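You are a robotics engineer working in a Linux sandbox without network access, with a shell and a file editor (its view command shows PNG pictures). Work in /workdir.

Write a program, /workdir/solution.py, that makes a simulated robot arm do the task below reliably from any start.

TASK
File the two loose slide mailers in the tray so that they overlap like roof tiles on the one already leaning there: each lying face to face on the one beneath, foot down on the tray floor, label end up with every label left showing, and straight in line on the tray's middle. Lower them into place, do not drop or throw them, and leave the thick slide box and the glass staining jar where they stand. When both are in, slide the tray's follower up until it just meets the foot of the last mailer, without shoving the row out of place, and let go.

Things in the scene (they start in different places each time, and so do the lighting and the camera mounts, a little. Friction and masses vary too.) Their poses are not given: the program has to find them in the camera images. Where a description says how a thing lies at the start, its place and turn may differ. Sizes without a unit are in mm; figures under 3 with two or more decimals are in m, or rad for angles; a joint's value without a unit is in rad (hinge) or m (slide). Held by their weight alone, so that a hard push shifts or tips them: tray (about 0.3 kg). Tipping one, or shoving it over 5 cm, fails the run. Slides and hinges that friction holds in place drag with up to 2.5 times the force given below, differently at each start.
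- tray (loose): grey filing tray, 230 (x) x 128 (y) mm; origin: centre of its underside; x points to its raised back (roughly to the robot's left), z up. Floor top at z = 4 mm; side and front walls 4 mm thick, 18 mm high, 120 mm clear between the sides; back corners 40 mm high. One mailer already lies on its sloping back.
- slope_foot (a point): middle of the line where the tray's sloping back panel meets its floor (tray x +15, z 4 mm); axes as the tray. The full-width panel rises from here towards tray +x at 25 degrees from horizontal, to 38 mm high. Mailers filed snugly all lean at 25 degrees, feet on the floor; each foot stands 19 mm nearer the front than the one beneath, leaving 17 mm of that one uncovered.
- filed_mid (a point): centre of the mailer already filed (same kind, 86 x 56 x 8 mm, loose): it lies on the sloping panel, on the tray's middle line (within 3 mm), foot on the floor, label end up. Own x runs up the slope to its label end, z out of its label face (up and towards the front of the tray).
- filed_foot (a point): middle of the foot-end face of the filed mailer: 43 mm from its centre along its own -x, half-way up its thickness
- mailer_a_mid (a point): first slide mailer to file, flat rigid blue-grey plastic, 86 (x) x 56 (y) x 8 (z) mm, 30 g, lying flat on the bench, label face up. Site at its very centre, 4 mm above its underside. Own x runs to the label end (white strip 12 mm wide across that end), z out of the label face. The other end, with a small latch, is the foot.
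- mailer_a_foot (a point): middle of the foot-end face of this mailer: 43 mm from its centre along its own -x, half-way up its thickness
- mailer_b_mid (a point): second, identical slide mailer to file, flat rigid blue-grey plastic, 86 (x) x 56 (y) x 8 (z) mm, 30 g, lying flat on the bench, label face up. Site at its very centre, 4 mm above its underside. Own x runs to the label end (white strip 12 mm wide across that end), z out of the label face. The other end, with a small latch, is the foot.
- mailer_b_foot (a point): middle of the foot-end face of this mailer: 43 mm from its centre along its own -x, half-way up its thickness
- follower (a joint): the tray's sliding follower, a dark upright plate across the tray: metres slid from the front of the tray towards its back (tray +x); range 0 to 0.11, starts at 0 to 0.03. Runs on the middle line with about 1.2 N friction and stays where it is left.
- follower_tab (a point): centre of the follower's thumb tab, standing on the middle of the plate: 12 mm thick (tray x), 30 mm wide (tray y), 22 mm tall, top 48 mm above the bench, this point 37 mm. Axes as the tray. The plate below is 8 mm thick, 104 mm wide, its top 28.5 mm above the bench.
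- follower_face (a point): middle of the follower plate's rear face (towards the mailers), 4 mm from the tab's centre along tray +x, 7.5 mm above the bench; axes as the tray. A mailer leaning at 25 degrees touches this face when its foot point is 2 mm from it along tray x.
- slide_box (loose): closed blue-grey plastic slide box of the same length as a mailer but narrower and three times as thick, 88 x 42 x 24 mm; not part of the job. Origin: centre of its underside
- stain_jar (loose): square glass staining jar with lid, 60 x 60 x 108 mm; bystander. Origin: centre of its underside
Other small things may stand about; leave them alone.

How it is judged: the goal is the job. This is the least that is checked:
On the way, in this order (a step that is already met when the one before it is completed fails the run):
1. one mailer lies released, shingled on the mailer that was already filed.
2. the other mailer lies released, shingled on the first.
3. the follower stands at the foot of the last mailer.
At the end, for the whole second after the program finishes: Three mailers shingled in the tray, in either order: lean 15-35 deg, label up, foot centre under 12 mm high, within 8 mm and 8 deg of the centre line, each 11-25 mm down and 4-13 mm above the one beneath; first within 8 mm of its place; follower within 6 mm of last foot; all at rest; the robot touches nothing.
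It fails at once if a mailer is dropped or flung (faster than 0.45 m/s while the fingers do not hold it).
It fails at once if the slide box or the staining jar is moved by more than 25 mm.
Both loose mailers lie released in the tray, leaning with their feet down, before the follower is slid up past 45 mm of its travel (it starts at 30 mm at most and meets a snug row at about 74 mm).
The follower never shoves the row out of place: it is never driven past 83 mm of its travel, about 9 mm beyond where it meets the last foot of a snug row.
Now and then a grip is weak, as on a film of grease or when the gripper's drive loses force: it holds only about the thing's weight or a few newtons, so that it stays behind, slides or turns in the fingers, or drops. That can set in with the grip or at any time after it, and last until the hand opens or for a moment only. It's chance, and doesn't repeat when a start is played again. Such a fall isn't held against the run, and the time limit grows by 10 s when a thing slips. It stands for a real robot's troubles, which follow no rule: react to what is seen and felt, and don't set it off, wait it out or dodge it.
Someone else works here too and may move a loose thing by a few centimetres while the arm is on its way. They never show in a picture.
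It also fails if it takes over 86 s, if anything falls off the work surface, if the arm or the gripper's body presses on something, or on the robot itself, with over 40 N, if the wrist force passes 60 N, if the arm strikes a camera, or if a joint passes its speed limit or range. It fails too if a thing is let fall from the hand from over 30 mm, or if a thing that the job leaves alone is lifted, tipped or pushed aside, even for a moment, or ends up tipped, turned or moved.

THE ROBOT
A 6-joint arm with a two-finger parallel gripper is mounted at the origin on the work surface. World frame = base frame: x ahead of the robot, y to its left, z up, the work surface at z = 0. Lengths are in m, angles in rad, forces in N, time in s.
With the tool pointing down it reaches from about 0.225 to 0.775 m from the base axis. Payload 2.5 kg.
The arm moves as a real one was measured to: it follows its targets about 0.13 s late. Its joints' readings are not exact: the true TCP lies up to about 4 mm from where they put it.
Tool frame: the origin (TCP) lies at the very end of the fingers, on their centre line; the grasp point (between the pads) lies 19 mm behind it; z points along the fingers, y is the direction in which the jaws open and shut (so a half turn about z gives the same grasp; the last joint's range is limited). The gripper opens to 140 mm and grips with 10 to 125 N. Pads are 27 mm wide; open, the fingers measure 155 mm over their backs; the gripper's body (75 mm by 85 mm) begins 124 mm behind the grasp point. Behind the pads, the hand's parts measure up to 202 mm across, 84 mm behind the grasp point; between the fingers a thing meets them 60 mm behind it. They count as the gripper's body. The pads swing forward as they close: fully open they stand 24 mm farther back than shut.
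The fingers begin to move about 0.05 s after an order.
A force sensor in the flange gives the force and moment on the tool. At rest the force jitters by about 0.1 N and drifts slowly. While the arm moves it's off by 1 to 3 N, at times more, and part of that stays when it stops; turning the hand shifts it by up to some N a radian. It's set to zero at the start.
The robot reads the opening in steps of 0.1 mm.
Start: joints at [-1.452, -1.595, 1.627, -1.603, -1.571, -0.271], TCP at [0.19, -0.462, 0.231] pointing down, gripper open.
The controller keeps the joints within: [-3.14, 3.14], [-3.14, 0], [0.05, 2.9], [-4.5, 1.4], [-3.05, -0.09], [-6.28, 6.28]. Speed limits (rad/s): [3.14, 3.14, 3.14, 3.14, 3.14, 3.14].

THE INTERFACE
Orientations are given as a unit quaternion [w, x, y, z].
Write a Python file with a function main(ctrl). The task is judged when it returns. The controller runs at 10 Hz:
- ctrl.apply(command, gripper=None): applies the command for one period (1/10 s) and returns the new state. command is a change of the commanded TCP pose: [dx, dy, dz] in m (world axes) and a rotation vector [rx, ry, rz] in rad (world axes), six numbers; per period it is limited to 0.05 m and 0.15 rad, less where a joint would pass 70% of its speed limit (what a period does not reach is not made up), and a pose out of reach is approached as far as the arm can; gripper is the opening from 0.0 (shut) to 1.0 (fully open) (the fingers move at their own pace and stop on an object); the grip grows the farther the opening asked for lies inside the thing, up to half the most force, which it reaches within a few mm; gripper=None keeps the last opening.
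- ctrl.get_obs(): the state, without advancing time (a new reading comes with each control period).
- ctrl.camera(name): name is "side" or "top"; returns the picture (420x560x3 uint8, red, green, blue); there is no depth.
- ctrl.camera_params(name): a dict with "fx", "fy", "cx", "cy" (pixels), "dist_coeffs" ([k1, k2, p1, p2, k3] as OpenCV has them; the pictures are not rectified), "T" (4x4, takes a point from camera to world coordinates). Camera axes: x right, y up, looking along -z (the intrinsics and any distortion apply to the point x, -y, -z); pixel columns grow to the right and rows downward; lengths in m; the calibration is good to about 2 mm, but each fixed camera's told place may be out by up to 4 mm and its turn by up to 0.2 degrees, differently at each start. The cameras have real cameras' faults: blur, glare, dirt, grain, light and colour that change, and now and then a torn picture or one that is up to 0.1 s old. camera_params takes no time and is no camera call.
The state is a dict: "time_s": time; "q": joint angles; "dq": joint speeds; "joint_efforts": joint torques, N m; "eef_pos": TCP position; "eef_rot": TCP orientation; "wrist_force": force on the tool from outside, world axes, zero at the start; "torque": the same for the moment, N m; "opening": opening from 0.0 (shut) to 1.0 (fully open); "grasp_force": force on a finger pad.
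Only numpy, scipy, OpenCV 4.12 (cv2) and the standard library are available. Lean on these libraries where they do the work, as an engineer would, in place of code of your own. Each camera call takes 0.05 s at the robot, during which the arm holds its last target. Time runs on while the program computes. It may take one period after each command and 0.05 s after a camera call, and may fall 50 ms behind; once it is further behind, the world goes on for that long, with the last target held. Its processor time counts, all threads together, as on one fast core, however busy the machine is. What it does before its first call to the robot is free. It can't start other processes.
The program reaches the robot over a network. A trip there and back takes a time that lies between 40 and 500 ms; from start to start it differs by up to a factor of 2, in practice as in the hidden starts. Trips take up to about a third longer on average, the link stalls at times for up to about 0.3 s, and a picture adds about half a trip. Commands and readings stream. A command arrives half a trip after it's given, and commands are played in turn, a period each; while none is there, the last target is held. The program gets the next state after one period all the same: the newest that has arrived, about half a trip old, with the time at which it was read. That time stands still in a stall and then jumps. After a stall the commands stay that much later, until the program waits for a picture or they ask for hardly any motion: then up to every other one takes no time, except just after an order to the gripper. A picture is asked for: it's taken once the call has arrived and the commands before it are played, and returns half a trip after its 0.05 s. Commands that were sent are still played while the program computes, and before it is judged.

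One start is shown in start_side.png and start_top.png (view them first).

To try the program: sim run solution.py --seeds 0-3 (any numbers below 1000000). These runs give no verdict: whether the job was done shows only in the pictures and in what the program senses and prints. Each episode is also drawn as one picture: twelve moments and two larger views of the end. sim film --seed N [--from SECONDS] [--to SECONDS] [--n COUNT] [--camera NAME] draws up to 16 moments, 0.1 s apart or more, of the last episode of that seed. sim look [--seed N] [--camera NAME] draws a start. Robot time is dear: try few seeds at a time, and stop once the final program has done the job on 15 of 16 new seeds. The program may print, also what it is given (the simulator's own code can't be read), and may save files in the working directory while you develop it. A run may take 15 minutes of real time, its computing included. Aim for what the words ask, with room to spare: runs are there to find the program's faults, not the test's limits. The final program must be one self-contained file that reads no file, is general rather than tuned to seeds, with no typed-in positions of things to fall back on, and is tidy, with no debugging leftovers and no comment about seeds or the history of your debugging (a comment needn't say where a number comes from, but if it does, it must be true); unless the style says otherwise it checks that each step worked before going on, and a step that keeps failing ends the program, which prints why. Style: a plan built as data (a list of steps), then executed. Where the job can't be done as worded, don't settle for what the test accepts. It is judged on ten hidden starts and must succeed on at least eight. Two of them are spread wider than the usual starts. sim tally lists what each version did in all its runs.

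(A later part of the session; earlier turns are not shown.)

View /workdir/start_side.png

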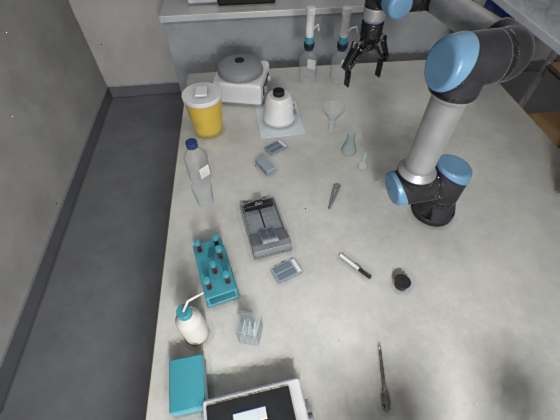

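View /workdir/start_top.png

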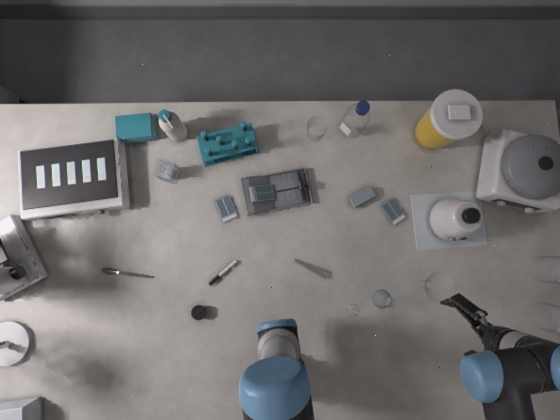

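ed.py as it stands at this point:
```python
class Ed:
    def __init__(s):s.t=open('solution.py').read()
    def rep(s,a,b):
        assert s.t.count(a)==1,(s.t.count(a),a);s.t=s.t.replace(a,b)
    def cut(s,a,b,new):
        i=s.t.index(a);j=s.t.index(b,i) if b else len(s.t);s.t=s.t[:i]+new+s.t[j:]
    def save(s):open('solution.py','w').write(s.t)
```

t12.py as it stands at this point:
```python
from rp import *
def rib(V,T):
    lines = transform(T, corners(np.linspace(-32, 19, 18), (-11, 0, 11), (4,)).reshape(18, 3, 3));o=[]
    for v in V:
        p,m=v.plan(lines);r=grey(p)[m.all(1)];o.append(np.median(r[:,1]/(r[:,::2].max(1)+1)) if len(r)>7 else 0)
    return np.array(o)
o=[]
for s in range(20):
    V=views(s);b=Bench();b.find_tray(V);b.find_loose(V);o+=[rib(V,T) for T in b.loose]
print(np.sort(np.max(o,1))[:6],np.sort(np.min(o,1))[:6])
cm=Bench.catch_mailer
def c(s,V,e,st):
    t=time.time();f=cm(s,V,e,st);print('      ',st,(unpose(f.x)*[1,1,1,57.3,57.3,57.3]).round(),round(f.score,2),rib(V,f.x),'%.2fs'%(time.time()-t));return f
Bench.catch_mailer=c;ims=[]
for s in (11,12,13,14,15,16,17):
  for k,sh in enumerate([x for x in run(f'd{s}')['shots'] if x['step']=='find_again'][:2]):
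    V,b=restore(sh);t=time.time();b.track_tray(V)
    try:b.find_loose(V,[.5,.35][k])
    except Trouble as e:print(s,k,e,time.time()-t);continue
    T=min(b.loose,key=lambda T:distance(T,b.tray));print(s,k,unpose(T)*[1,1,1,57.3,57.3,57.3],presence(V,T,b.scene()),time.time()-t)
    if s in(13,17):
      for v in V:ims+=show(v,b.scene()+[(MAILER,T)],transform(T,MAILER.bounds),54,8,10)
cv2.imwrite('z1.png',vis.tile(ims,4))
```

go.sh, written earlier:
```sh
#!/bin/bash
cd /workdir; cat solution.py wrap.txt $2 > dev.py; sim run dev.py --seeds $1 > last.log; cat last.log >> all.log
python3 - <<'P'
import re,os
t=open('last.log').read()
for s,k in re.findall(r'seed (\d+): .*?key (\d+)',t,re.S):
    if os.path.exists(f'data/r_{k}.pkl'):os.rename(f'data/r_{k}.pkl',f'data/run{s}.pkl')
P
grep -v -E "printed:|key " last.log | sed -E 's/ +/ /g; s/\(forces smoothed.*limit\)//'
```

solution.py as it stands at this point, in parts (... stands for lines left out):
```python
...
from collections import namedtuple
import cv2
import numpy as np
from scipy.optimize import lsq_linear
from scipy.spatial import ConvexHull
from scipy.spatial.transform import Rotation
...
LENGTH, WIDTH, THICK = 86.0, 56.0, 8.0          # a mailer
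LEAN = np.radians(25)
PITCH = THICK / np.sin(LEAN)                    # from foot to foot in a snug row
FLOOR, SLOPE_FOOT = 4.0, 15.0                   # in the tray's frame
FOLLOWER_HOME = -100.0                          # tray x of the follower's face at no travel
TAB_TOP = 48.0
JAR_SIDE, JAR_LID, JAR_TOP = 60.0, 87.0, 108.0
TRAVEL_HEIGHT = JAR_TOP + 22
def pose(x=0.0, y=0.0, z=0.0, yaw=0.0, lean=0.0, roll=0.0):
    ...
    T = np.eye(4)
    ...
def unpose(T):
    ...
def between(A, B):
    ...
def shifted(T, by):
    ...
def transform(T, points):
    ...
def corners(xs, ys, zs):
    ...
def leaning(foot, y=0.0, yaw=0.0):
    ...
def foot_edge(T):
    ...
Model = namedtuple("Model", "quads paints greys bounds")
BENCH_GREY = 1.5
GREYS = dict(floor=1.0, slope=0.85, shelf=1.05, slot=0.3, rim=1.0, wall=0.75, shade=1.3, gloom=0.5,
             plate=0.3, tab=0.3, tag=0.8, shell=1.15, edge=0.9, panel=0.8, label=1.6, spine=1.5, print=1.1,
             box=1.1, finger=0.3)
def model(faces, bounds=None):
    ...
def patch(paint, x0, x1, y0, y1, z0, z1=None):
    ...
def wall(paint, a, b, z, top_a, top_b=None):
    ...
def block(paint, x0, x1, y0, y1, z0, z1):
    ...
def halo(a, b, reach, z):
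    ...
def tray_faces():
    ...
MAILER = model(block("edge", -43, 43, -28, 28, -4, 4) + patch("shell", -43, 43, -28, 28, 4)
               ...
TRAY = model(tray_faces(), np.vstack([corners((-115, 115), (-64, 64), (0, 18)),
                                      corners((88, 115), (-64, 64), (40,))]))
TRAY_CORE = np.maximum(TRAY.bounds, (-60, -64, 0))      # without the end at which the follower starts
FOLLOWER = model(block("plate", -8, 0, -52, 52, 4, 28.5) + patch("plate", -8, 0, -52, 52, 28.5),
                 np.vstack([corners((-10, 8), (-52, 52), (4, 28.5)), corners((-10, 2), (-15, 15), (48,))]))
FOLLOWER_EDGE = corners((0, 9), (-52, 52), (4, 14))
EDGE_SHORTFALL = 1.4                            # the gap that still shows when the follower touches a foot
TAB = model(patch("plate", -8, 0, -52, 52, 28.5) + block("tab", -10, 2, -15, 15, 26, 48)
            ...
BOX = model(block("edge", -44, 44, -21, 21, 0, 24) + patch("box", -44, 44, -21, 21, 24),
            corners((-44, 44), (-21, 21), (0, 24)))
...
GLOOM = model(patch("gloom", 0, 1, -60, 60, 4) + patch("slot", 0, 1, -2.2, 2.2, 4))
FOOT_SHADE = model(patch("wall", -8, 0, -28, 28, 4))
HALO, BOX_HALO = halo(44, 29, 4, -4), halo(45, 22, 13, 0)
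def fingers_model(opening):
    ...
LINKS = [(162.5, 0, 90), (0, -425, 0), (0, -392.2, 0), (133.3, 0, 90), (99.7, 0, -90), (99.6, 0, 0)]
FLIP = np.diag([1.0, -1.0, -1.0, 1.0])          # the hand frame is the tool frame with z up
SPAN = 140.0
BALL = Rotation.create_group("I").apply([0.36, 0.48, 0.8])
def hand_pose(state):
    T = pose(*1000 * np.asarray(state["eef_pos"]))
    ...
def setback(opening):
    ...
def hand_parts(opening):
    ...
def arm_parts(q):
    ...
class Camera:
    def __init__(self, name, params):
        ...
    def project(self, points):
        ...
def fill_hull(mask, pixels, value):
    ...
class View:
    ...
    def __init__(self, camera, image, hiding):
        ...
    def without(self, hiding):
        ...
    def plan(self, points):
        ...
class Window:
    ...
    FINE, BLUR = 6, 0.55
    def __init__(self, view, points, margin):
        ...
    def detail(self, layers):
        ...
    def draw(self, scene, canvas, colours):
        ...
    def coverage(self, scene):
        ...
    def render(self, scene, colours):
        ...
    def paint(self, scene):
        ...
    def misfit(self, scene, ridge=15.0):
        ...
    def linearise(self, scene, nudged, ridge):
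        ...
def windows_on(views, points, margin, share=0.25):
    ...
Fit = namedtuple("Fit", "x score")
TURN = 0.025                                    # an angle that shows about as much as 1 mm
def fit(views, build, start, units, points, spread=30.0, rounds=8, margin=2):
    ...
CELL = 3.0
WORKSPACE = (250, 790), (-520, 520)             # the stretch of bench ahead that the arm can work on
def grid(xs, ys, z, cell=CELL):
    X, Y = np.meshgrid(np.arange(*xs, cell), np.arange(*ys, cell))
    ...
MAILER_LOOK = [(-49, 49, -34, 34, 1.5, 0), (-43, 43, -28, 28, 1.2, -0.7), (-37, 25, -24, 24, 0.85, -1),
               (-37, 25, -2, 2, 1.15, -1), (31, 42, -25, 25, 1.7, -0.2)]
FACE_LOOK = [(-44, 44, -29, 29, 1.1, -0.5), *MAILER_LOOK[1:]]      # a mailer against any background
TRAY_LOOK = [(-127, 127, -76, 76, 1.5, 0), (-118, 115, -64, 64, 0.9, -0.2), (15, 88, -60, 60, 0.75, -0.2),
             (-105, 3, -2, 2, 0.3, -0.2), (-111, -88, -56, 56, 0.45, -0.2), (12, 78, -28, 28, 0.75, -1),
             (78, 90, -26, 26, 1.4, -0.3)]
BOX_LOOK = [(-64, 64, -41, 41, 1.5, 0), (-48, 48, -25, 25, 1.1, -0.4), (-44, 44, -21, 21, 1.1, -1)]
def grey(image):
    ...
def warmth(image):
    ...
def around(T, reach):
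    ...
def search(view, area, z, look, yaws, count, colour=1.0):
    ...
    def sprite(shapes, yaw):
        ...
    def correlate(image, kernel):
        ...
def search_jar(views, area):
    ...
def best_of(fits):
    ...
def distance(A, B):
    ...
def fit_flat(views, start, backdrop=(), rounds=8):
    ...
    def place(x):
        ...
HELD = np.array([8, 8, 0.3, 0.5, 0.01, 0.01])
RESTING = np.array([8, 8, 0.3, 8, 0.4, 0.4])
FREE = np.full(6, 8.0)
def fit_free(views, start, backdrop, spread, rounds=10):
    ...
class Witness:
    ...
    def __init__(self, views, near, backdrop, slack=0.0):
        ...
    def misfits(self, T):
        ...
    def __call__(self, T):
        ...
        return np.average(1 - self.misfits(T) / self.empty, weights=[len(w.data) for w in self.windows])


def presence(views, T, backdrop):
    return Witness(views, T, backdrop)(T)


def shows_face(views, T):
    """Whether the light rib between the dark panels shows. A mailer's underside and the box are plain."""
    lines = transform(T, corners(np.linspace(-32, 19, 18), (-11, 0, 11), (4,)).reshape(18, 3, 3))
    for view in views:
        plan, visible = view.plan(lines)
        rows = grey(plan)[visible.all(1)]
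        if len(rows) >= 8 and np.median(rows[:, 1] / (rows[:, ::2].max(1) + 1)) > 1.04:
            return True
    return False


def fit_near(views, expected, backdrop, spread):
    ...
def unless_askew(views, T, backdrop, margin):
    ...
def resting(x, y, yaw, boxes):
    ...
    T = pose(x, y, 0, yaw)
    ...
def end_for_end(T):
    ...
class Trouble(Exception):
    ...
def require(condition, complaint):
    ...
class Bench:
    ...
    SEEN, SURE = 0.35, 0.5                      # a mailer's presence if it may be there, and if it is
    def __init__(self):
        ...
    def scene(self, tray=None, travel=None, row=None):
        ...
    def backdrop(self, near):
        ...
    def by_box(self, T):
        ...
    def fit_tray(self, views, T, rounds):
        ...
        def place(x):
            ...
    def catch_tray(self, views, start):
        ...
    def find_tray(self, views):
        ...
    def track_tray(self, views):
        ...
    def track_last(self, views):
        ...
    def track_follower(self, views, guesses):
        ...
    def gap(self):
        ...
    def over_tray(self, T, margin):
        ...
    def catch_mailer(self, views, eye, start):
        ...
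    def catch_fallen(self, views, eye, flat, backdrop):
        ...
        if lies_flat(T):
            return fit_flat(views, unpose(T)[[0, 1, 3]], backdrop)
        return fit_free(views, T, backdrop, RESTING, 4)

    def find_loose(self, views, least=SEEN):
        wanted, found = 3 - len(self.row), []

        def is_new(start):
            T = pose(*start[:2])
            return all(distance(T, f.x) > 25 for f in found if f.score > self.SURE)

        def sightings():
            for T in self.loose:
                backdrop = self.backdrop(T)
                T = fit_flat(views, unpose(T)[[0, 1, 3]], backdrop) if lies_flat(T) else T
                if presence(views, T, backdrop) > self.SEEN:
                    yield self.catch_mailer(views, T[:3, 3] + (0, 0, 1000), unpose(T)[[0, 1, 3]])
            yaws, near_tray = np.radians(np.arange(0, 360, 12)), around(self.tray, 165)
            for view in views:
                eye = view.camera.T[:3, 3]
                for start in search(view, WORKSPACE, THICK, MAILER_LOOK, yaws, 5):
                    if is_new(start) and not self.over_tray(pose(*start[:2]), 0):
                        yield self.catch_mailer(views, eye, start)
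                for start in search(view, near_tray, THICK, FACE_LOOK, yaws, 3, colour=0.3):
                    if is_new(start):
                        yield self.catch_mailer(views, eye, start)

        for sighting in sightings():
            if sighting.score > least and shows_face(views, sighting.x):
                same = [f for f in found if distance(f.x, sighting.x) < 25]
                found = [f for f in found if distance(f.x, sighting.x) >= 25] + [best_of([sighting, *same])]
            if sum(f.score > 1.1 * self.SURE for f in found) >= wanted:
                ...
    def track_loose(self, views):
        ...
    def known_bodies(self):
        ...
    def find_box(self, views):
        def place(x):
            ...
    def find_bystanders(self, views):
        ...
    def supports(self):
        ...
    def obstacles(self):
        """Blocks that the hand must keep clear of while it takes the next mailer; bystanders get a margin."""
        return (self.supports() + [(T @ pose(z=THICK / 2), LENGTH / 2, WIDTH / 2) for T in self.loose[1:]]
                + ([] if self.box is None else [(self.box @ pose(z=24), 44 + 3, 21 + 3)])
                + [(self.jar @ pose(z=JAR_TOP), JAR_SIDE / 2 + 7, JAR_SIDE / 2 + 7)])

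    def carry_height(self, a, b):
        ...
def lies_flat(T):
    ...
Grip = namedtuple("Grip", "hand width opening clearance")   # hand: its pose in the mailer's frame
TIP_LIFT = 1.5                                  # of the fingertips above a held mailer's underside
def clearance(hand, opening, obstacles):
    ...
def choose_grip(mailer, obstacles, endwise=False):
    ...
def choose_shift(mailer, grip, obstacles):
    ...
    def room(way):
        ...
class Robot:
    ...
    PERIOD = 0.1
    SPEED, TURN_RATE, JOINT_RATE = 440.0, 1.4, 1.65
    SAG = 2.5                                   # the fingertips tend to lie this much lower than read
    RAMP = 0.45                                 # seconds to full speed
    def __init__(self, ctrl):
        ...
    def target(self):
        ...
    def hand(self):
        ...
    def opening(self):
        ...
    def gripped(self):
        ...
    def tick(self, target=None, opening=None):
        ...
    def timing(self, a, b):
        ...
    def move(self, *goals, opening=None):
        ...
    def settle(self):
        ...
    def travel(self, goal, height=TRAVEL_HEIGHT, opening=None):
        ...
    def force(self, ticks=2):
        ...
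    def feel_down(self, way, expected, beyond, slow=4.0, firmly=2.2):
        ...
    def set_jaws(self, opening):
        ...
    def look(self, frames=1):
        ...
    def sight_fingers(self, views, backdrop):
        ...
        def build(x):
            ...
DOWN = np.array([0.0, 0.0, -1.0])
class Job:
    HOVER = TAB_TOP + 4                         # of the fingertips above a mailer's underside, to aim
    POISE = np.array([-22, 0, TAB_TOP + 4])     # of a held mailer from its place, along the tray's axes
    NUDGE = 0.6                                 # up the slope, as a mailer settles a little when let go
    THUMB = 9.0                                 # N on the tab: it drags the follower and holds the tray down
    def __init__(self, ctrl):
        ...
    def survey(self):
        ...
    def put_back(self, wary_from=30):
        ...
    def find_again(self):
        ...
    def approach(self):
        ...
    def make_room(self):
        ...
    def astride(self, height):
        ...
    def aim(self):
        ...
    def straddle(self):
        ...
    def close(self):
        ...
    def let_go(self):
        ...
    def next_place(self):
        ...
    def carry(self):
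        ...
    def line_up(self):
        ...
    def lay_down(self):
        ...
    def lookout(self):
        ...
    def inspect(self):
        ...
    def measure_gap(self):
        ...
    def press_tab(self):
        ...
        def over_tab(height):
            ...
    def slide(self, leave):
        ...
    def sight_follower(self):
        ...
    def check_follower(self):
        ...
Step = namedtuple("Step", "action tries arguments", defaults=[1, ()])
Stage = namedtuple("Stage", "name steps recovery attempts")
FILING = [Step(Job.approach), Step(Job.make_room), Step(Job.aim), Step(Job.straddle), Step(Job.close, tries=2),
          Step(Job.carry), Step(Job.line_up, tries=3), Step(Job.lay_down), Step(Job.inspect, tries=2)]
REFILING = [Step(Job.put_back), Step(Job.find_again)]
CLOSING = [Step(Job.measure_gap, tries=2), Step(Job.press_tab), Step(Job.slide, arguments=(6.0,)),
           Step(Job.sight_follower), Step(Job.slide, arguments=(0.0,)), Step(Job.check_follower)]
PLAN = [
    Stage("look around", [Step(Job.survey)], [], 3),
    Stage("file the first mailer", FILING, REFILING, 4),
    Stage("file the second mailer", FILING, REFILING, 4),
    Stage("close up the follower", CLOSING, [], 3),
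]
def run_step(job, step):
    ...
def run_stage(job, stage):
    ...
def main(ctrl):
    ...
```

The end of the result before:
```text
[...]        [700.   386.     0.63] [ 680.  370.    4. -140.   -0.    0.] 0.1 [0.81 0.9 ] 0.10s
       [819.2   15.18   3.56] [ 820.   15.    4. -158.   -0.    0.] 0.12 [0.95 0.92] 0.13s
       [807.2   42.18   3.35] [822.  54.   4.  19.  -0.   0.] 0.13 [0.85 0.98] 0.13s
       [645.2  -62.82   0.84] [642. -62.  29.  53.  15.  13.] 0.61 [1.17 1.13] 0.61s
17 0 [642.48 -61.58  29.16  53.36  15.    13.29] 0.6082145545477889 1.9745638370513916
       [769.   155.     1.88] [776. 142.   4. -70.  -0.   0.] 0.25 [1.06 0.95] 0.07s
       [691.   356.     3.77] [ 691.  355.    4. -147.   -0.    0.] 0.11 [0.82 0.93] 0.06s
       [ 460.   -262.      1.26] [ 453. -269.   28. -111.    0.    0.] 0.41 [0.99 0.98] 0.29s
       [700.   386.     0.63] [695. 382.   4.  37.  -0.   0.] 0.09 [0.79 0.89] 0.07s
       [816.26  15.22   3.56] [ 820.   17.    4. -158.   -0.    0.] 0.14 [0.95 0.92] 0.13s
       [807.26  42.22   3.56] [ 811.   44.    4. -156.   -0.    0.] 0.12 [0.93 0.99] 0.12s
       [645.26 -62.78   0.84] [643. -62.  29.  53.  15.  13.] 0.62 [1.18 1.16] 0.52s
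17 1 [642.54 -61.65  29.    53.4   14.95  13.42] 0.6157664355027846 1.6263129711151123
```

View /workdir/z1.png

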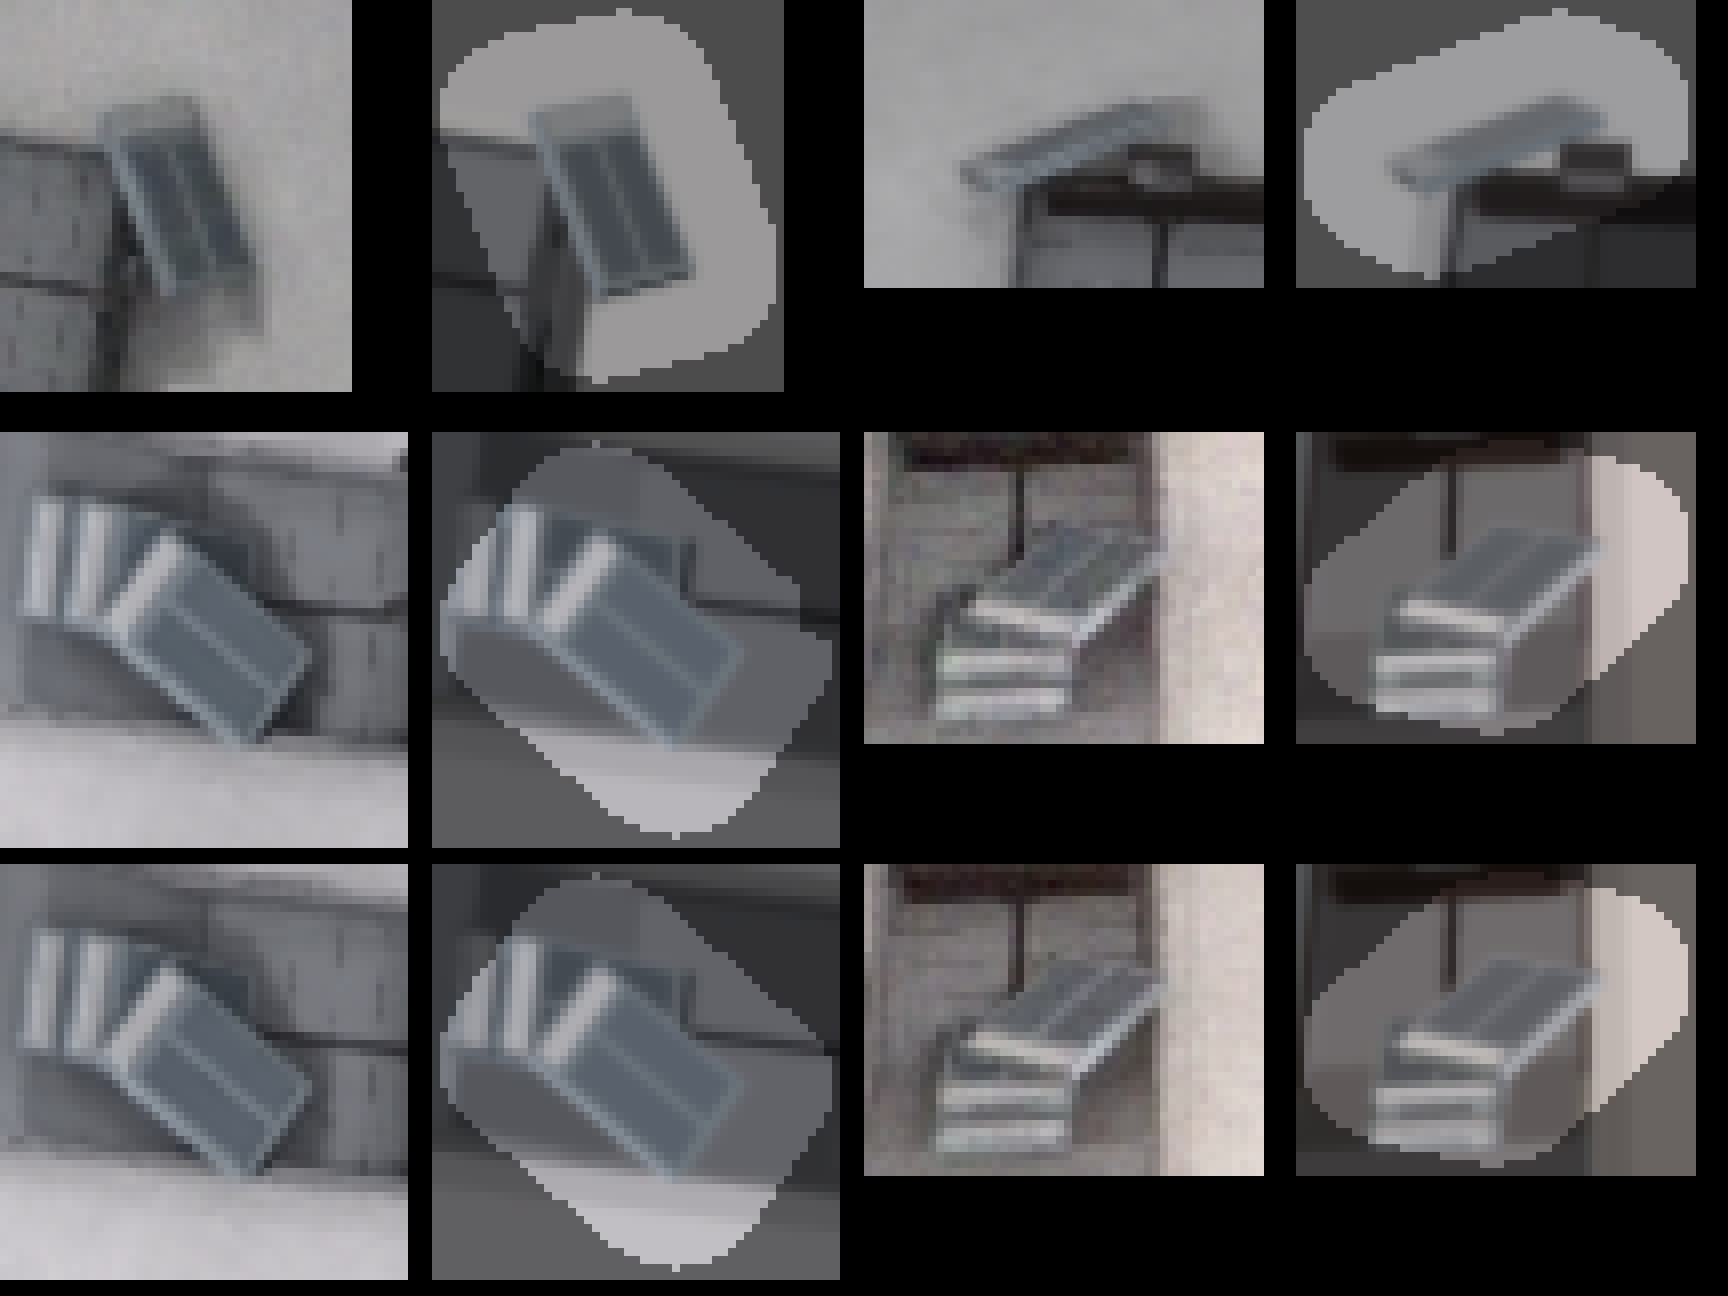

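```bash
cd /workdir; python3 - <<'E'
from ed import *
e=Ed()
e.rep('def shows_face(views, T):','def shows_face(views, T, contrast=1.05):');e.rep('> 1.04:','> contrast:')
e.cut('        def is_new','        def sightings','''        def promising(view, start):
            T = pose(*start[:2], THICK / 2, start[2])
            return (all(distance(T, f.x) > 25 for f in found if f.score > self.SURE)
                    and any(shows_face([view], T @ pose(0, y, yaw=yaw), 1.025)
                            for y in (-4, -2, 0, 2, 4) for yaw in (-0.1, 0, 0.1)))

''')
e.t=e.t.replace('is_new(start)','promising(view, start)')
e.rep('1.1 * self.SURE','self.SURE')
e.rep('''        return (self.supports() + [(T @ pose(z=THICK / 2), LENGTH / 2, WIDTH / 2) for T in self.loose[1:]]
''','''        return (self.supports() + [(T @ pose(z=THICK / 2), LENGTH / 2, WIDTH / 2) for T in self.loose[1:]]
                + ([] if lies_flat(self.loose[0]) else [(pose(), 1000, 1000)])
''')
e.save()
E
python3 t12.py | grep -v "^   "; F='carry: \||press_tab|close: \| jaw 53.5|drawn|measure_gap:|sight_foll| aim:|lay_down:'; ./go.sh 13 drop.txt | grep -v -E "$F"; ./go.sh 17-19 drop.txt | grep -v -E "$F"
```

```text
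[1.12 1.13 1.13 1.14 1.14 1.15] [1.03 1.07 1.08 1.08 1.09 1.09]
11 0 [477.61 -33.63  20.54  70.7   16.44   0.22] 0.7813447983561221 1.1367902755737305
12 0 [469.31 180.86  20.74  76.56  16.58  -0.02] 0.7509590448388025 2.159418821334839
13 0 only 0 of 1 loose mailers are to be seen label up 1.4849433898925781
13 1 only 0 of 1 loose mailers are to be seen label up 1.337111473083496
14 0 [ 561.31 -118.46   22.12   72.37  -16.53   14.43] 0.7066076783700102 1.0795772075653076
15 0 only 1 of 2 loose mailers are to be seen label up 1.5420749187469482
15 1 only 1 of 2 loose mailers are to be seen label up 1.3130364418029785
16 0 [624.31  74.54  21.39  89.13  17.36  -0.22] 0.7041905686560762 1.5132687091827393
17 0 [642.48 -61.58  29.16  53.36  15.    13.29] 0.6082145545477889 1.1947917938232422
17 1 [642.54 -61.65  29.    53.4   14.95  13.42] 0.6157664355027846 0.8583064079284668
seed 13: ran (57.44 s, 2.72 s of it while the program computed)
 peaks : {'wrist_N': 11.46, 'joint_speed': 0.43}; upsets: ['mailer_a was moved 32 mm at 2.0 s']
 0.4 survey: tray[594.7 89.6 80.7] foot[14.53 2.33] fol -0.6 [ 404.3 -339.3 4. -80.9 -0. 0. ] [ 635.1 -337.7 4. -99. -0. 0. ] | ower[-2.]@0.95 tray[-0.4 -0.1 -0.1]@0.75
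 3.3 approach: moved 32.1 open 76.0 dx 0 clear 153.6 | P0.48 P0.90 P0.17 P0.90 P0.18
 8.3 straddle: off[-2.94 -0.09 -2.39] | feel True +0.1
 12.7 line_up: off[-2.49 1.12 -2.39] | tray[ 0.1 0.4 -0.2]@0.74 near[ 2.3 -0.5 -1. -0.1 0. -0.1] P0.70 P0.70
 17.1 inspect: feet [14.53 -4.62] y [1.8 0.44] yaw 0.1 fol -0.6 gap 92.5 | tray[-0.2 -0.3 0.1]@0.75 near[-0.7 0.6 0.8 -0.2 -1.5 1.2] P0.69 P0.69
 20.6 approach: moved 1.0 open 76.0 dx 0 clear 285.8 | P0.82
 25.8 straddle: off[-2.17 0.3 -2.92] | feel True -0.5
 INJECT drop at 144
 29.3 s, carry: the mailer slipped out of the fingers
 30.9 find_again: tray[594.7 89.7 80.6] foot[14.53 2.33] fol -0.6 [602.5 -5.1 41.1 59.3 -56.7 -1.3] | tray[ 0.3 -0. 0. ]@0.66
 33.1 approach: moved 0.0 open 76.0 dx 0 clear 10.4 | P0.81
 38.4 straddle: off[-1.46 -2.46 -2.92] | feel False -5.4
 42.0 line_up: off[-1.93 0.31 -2.92] | tray[ 0.1 0.2 -0.2]@0.76 near[ 4.8 1.8 -2.2 0.6 0. 0.3] P0.65 P0.65
 45.5 inspect: feet [ 14.53 -4.62 -24.3 ] y [1.8 0.44 0.05] yaw 0.2 fol -0.6 gap 72.8 | tray[ 0.1 -0.1 0.1]@0.75 near[-1.4 0.2 1. -0.1 -2.1 1.2] P0.69 P0.69
 56.0 check_follower: feet [ 14.53 -4.62 -24.05] y [ 1.8 0.44 -0.11] yaw 0.6 fol 72.3 gap -0.0 | tray[ 0.3 -0.1 0.1]@0.75 ower[70.9]@0.83 P0.63
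 Done: three mailers are shingled, and the follower is -0.0 mm from the last foot.
1 run
seed 17: ran (56.32 s, 2.64 s of it while the program computed)
 peaks : {'wrist_N': 14.9, 'joint_speed': 0.57}
 0.4 survey: tray[666.2 -74.6 84.6] foot[14.76 -0.79] fol 17.1 [ 521.3 -352.4 4. -88.8 -0. 0. ] [477.5 157.7 4. -60.3 -0. 0. ] | ower[15.7]@0.92 tray[-1.1 0.2 -0. ]@0.74
 3.6 approach: moved 0.0 open 76.0 dx 0 clear 17.5 | P0.85
 8.5 straddle: off[-4.99 1.37 -2.61] | feel True -0.1
 12.8 line_up: off[-4.71 1.48 -2.61] | tray[ 0.1 0.1 -0.1]@0.74 near[ 0.2 -0.5 -0.3 1. 0. 0.5] P0.80 P0.80
 17.5 inspect: feet [14.76 -3.19] y [-0.24 0.32] yaw -0.3 fol 17.1 gap 76.1 | tray[-1. -0.1 0.1]@0.73 near[-0.1 0.3 -0.2 -0.7 -1.8 0.6] P0.70 P0.70
 20.8 approach: moved 0.6 open 76.0 dx 0 clear 151.6 | P0.82
 25.6 straddle: off[-4.87 0.39 -2.29] | feel True +0.3
 INJECT drop at 88
 28.8 s, carry: the mailer slipped out of the fingers
 30.2 find_again: tray[666.2 -74.9 84.4] foot[14.76 -0.79] fol 17.1 [643.5 -60.9 29. 51.2 15.1 13.9] | tray[ 0.6 -0.2 -0.2]@0.56
 32.5 approach: moved 0.0 open 76.0 dx 0 clear 7.5 | P0.54
 37.2 straddle: off[-4.61 0.75 -2.29] | feel False -0.8
 38.4 s, close: no firm grip (56.0 mm, 1 N)
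 39.0 close: | jaw 56.0/1N jaw 67.9/0N jaw 53.5/41N
 40.9 line_up: off[-4.47 1.3 -2.29] | tray[-0. 0.1 0.1]@0.73 near[ 0.9 -0.2 -0.7 0.1 0. 0.1] P0.81 P0.81
 45.1 inspect: feet [ 14.76 -3.19 -22.78] y [-0.24 0.32 0.15] yaw -0.2 fol 17.1 gap 56.6 | tray[0.2 0.1 0.1]@0.74 near[-0.4 0.4 1.4 -0.4 -1.4 0.2] P0.72 P0.72
 54.8 check_follower: feet [ 14.76 -3.19 -22.82] y [-0.24 0.32 0.45] yaw -0.4 fol 74.0 gap -0.4 | tray[-0.4 0.1 -0. ]@0.75 ower[72.6]@0.83 P0.62
 Done: three mailers are shingled, and the follower is -0.4 mm from the last foot.
seed 18: ran (56.83 s, 2.56 s of it while the program computed)
 peaks : {'wrist_N': 10.92, 'joint_speed': 0.68}; upsets: ['mailer_a was moved 35 mm at 28.3 s']
 0.5 survey: tray[509.1 -0.7 73.5] foot[15.3 -0.21] fol 18.2 [ 608.3 -237.1 4. 62.9 -0. 0. ] [564. 388.7 4. -91.9 -0. 0. ] | ower[16.8]@0.95 tray[-0.9 0. -0. ]@0.76
 4.5 approach: moved 0.3 open 76.0 dx 0 clear 55.9 | P0.89
 9.5 straddle: off[-2.49 4.59 -2.61] | feel True -0.1
 INJECT drop at 108
 11.8 s, carry: the mailer slipped out of the fingers
 13.2 find_again: tray[508.7 -0.4 73.3] foot[15.3 -0.21] fol 18.2 [518.5 -5. 18.5 73.6 13.6 0.4] [564. 388.7 4. -91.9 -0. 0. ] | tray[ 0.1 0.5 -0.3]@0.51
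 15.4 approach: moved 0.0 open 66.0 dx 0 clear 8.7 | P0.77
 20.2 straddle: off[-2.56 1.84 -2.61] | feel False -0.3
 22.2 line_up: off[-2.49 3.1 -2.61] | tray[-0. 0.1 -0.1]@0.74 near[ 2.3 0.6 -0.9 -0.3 0. -0.2] P0.75 P0.75
 26.3 inspect: feet [15.3 -4.56] y [-0.41 0.05] yaw -0.2 fol 18.2 gap 73.7 | tray[-0.4 -0.5 0.4]@0.75 near[ 0. 0.3 2.1 -0.4 -2.4 1.1] P0.68 P0.68
 29.9 approach: moved 34.3 open 76.0 dx 0 clear 24.4 | P0.03 P0.80 P0.22
 35.0 straddle: off[-0.83 -0.29 -2.77] | feel True -0.2
 36.2 s, close: no firm grip (56.0 mm, 1 N)
 36.8 close: | jaw 56.0/1N jaw 67.9/0N jaw 53.5/41N
 40.8 line_up: off[-1.38 2.56 -2.77] | tray[ 1. 0.2 -0.2]@0.76 near[ 4.7 2.7 -2. -0.1 -0. -0. ] P0.71 P0.71
 45.1 inspect: feet [ 15.3 -4.56 -24.38] y [-0.41 0.05 0.25] yaw 0.2 fol 18.2 gap 53.9 | tray[-0.1 -0.1 0.2]@0.75 near[ 0.3 0.4 1.9 -0.1 -2.7 0. ] P0.68 P0.68
 55.4 check_follower: feet [ 15.3 -4.56 -23.93] y [-0.41 0.05 0. ] yaw 0.7 fol 70.9 gap 1.5 | tray[-0.1 -0.2 0.2]@0.71 ower[69.5]@0.75 P0.55
 Done: three mailers are shingled, and the follower is 1.5 mm from the last foot.
seed 19: ran (44.99 s, 7.47 s of it while the program computed)
 peaks : {'wrist_N': 11.61, 'joint_speed': 0.65}
 0.4 survey: tray[551.8 64.3 72.4] foot[14.96 0.49] fol 15.5 [554.4 354.9 4. -80.3 -0. 0. ] [ 516.4 -268. 4. -61.1 -0. 0. ] | ower[14.1]@0.95 tray[-0.5 -0.1 -0.1]@0.80
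 3.9 approach: moved 0.6 open 76.0 dx 0 clear 17.8 | P0.86
 8.7 straddle: off[ 1.13 0.92 -2.52] | feel True -0.0
 12.6 line_up: off[ 1.18 2.06 -2.52] | tray[ 0.2 0.4 -0.2]@0.81 near[ 2. 0.6 -0.9 0.8 0. 0.4] P0.74 P0.74
 17.1 inspect: feet [14.96 -4.24] y [0.98 0.39] yaw 0.1 fol 15.5 gap 76.9 | tray[-0.4 -0.4 0.2]@0.80 near[-0.6 0.5 0.7 -0.1 -1.2 -0. ] P0.76 P0.76
 20.3 approach: moved 0.3 open 70.0 dx 0 clear 9.8 | P0.83
 25.1 straddle: off[ 1.44 -0.02 -2.55] | feel True -0.0
 INJECT drop at 157
 27.9 s, carry: the mailer slipped out of the fingers
 33.0 s, find_again: only 0 of 1 loose mailers are to be seen label up
 33.0 find_again: tray[551.8 64.3 72.4] foot[14.96 0.49] fol 15.5 [554.5 355.1 4. -80.6 -0. 0. ] | tray[0.4 0.1 0. ]@0.78 tray[-0. -0.1 0. ]@0.79
 37.5 s, find_again: only 0 of 1 loose mailers are to be seen label up
 37.5 find_again: tray[551.8 64.3 72.4] foot[14.96 0.49] fol 15.5 [554.5 355.1 4. -80.6 -0. 0. ] | tray[ 0. -0. 0.]@0.79 tray[-0. 0. -0.]@0.79
 42.5 s, find_again: only 0 of 1 loose mailers are to be seen label up
 42.5 find_again: tray[551.8 64.3 72.4] foot[14.96 0.49] fol 15.5 [554.5 355.1 4. -80.6 -0. 0. ] | tray[-0. -0. 0.]@0.79 tray[ 0. 0. -0.]@0.79
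 Stopped: could not file the second mailer, because only 0 of 1 loose mailers are to be seen label up.
3 run
```

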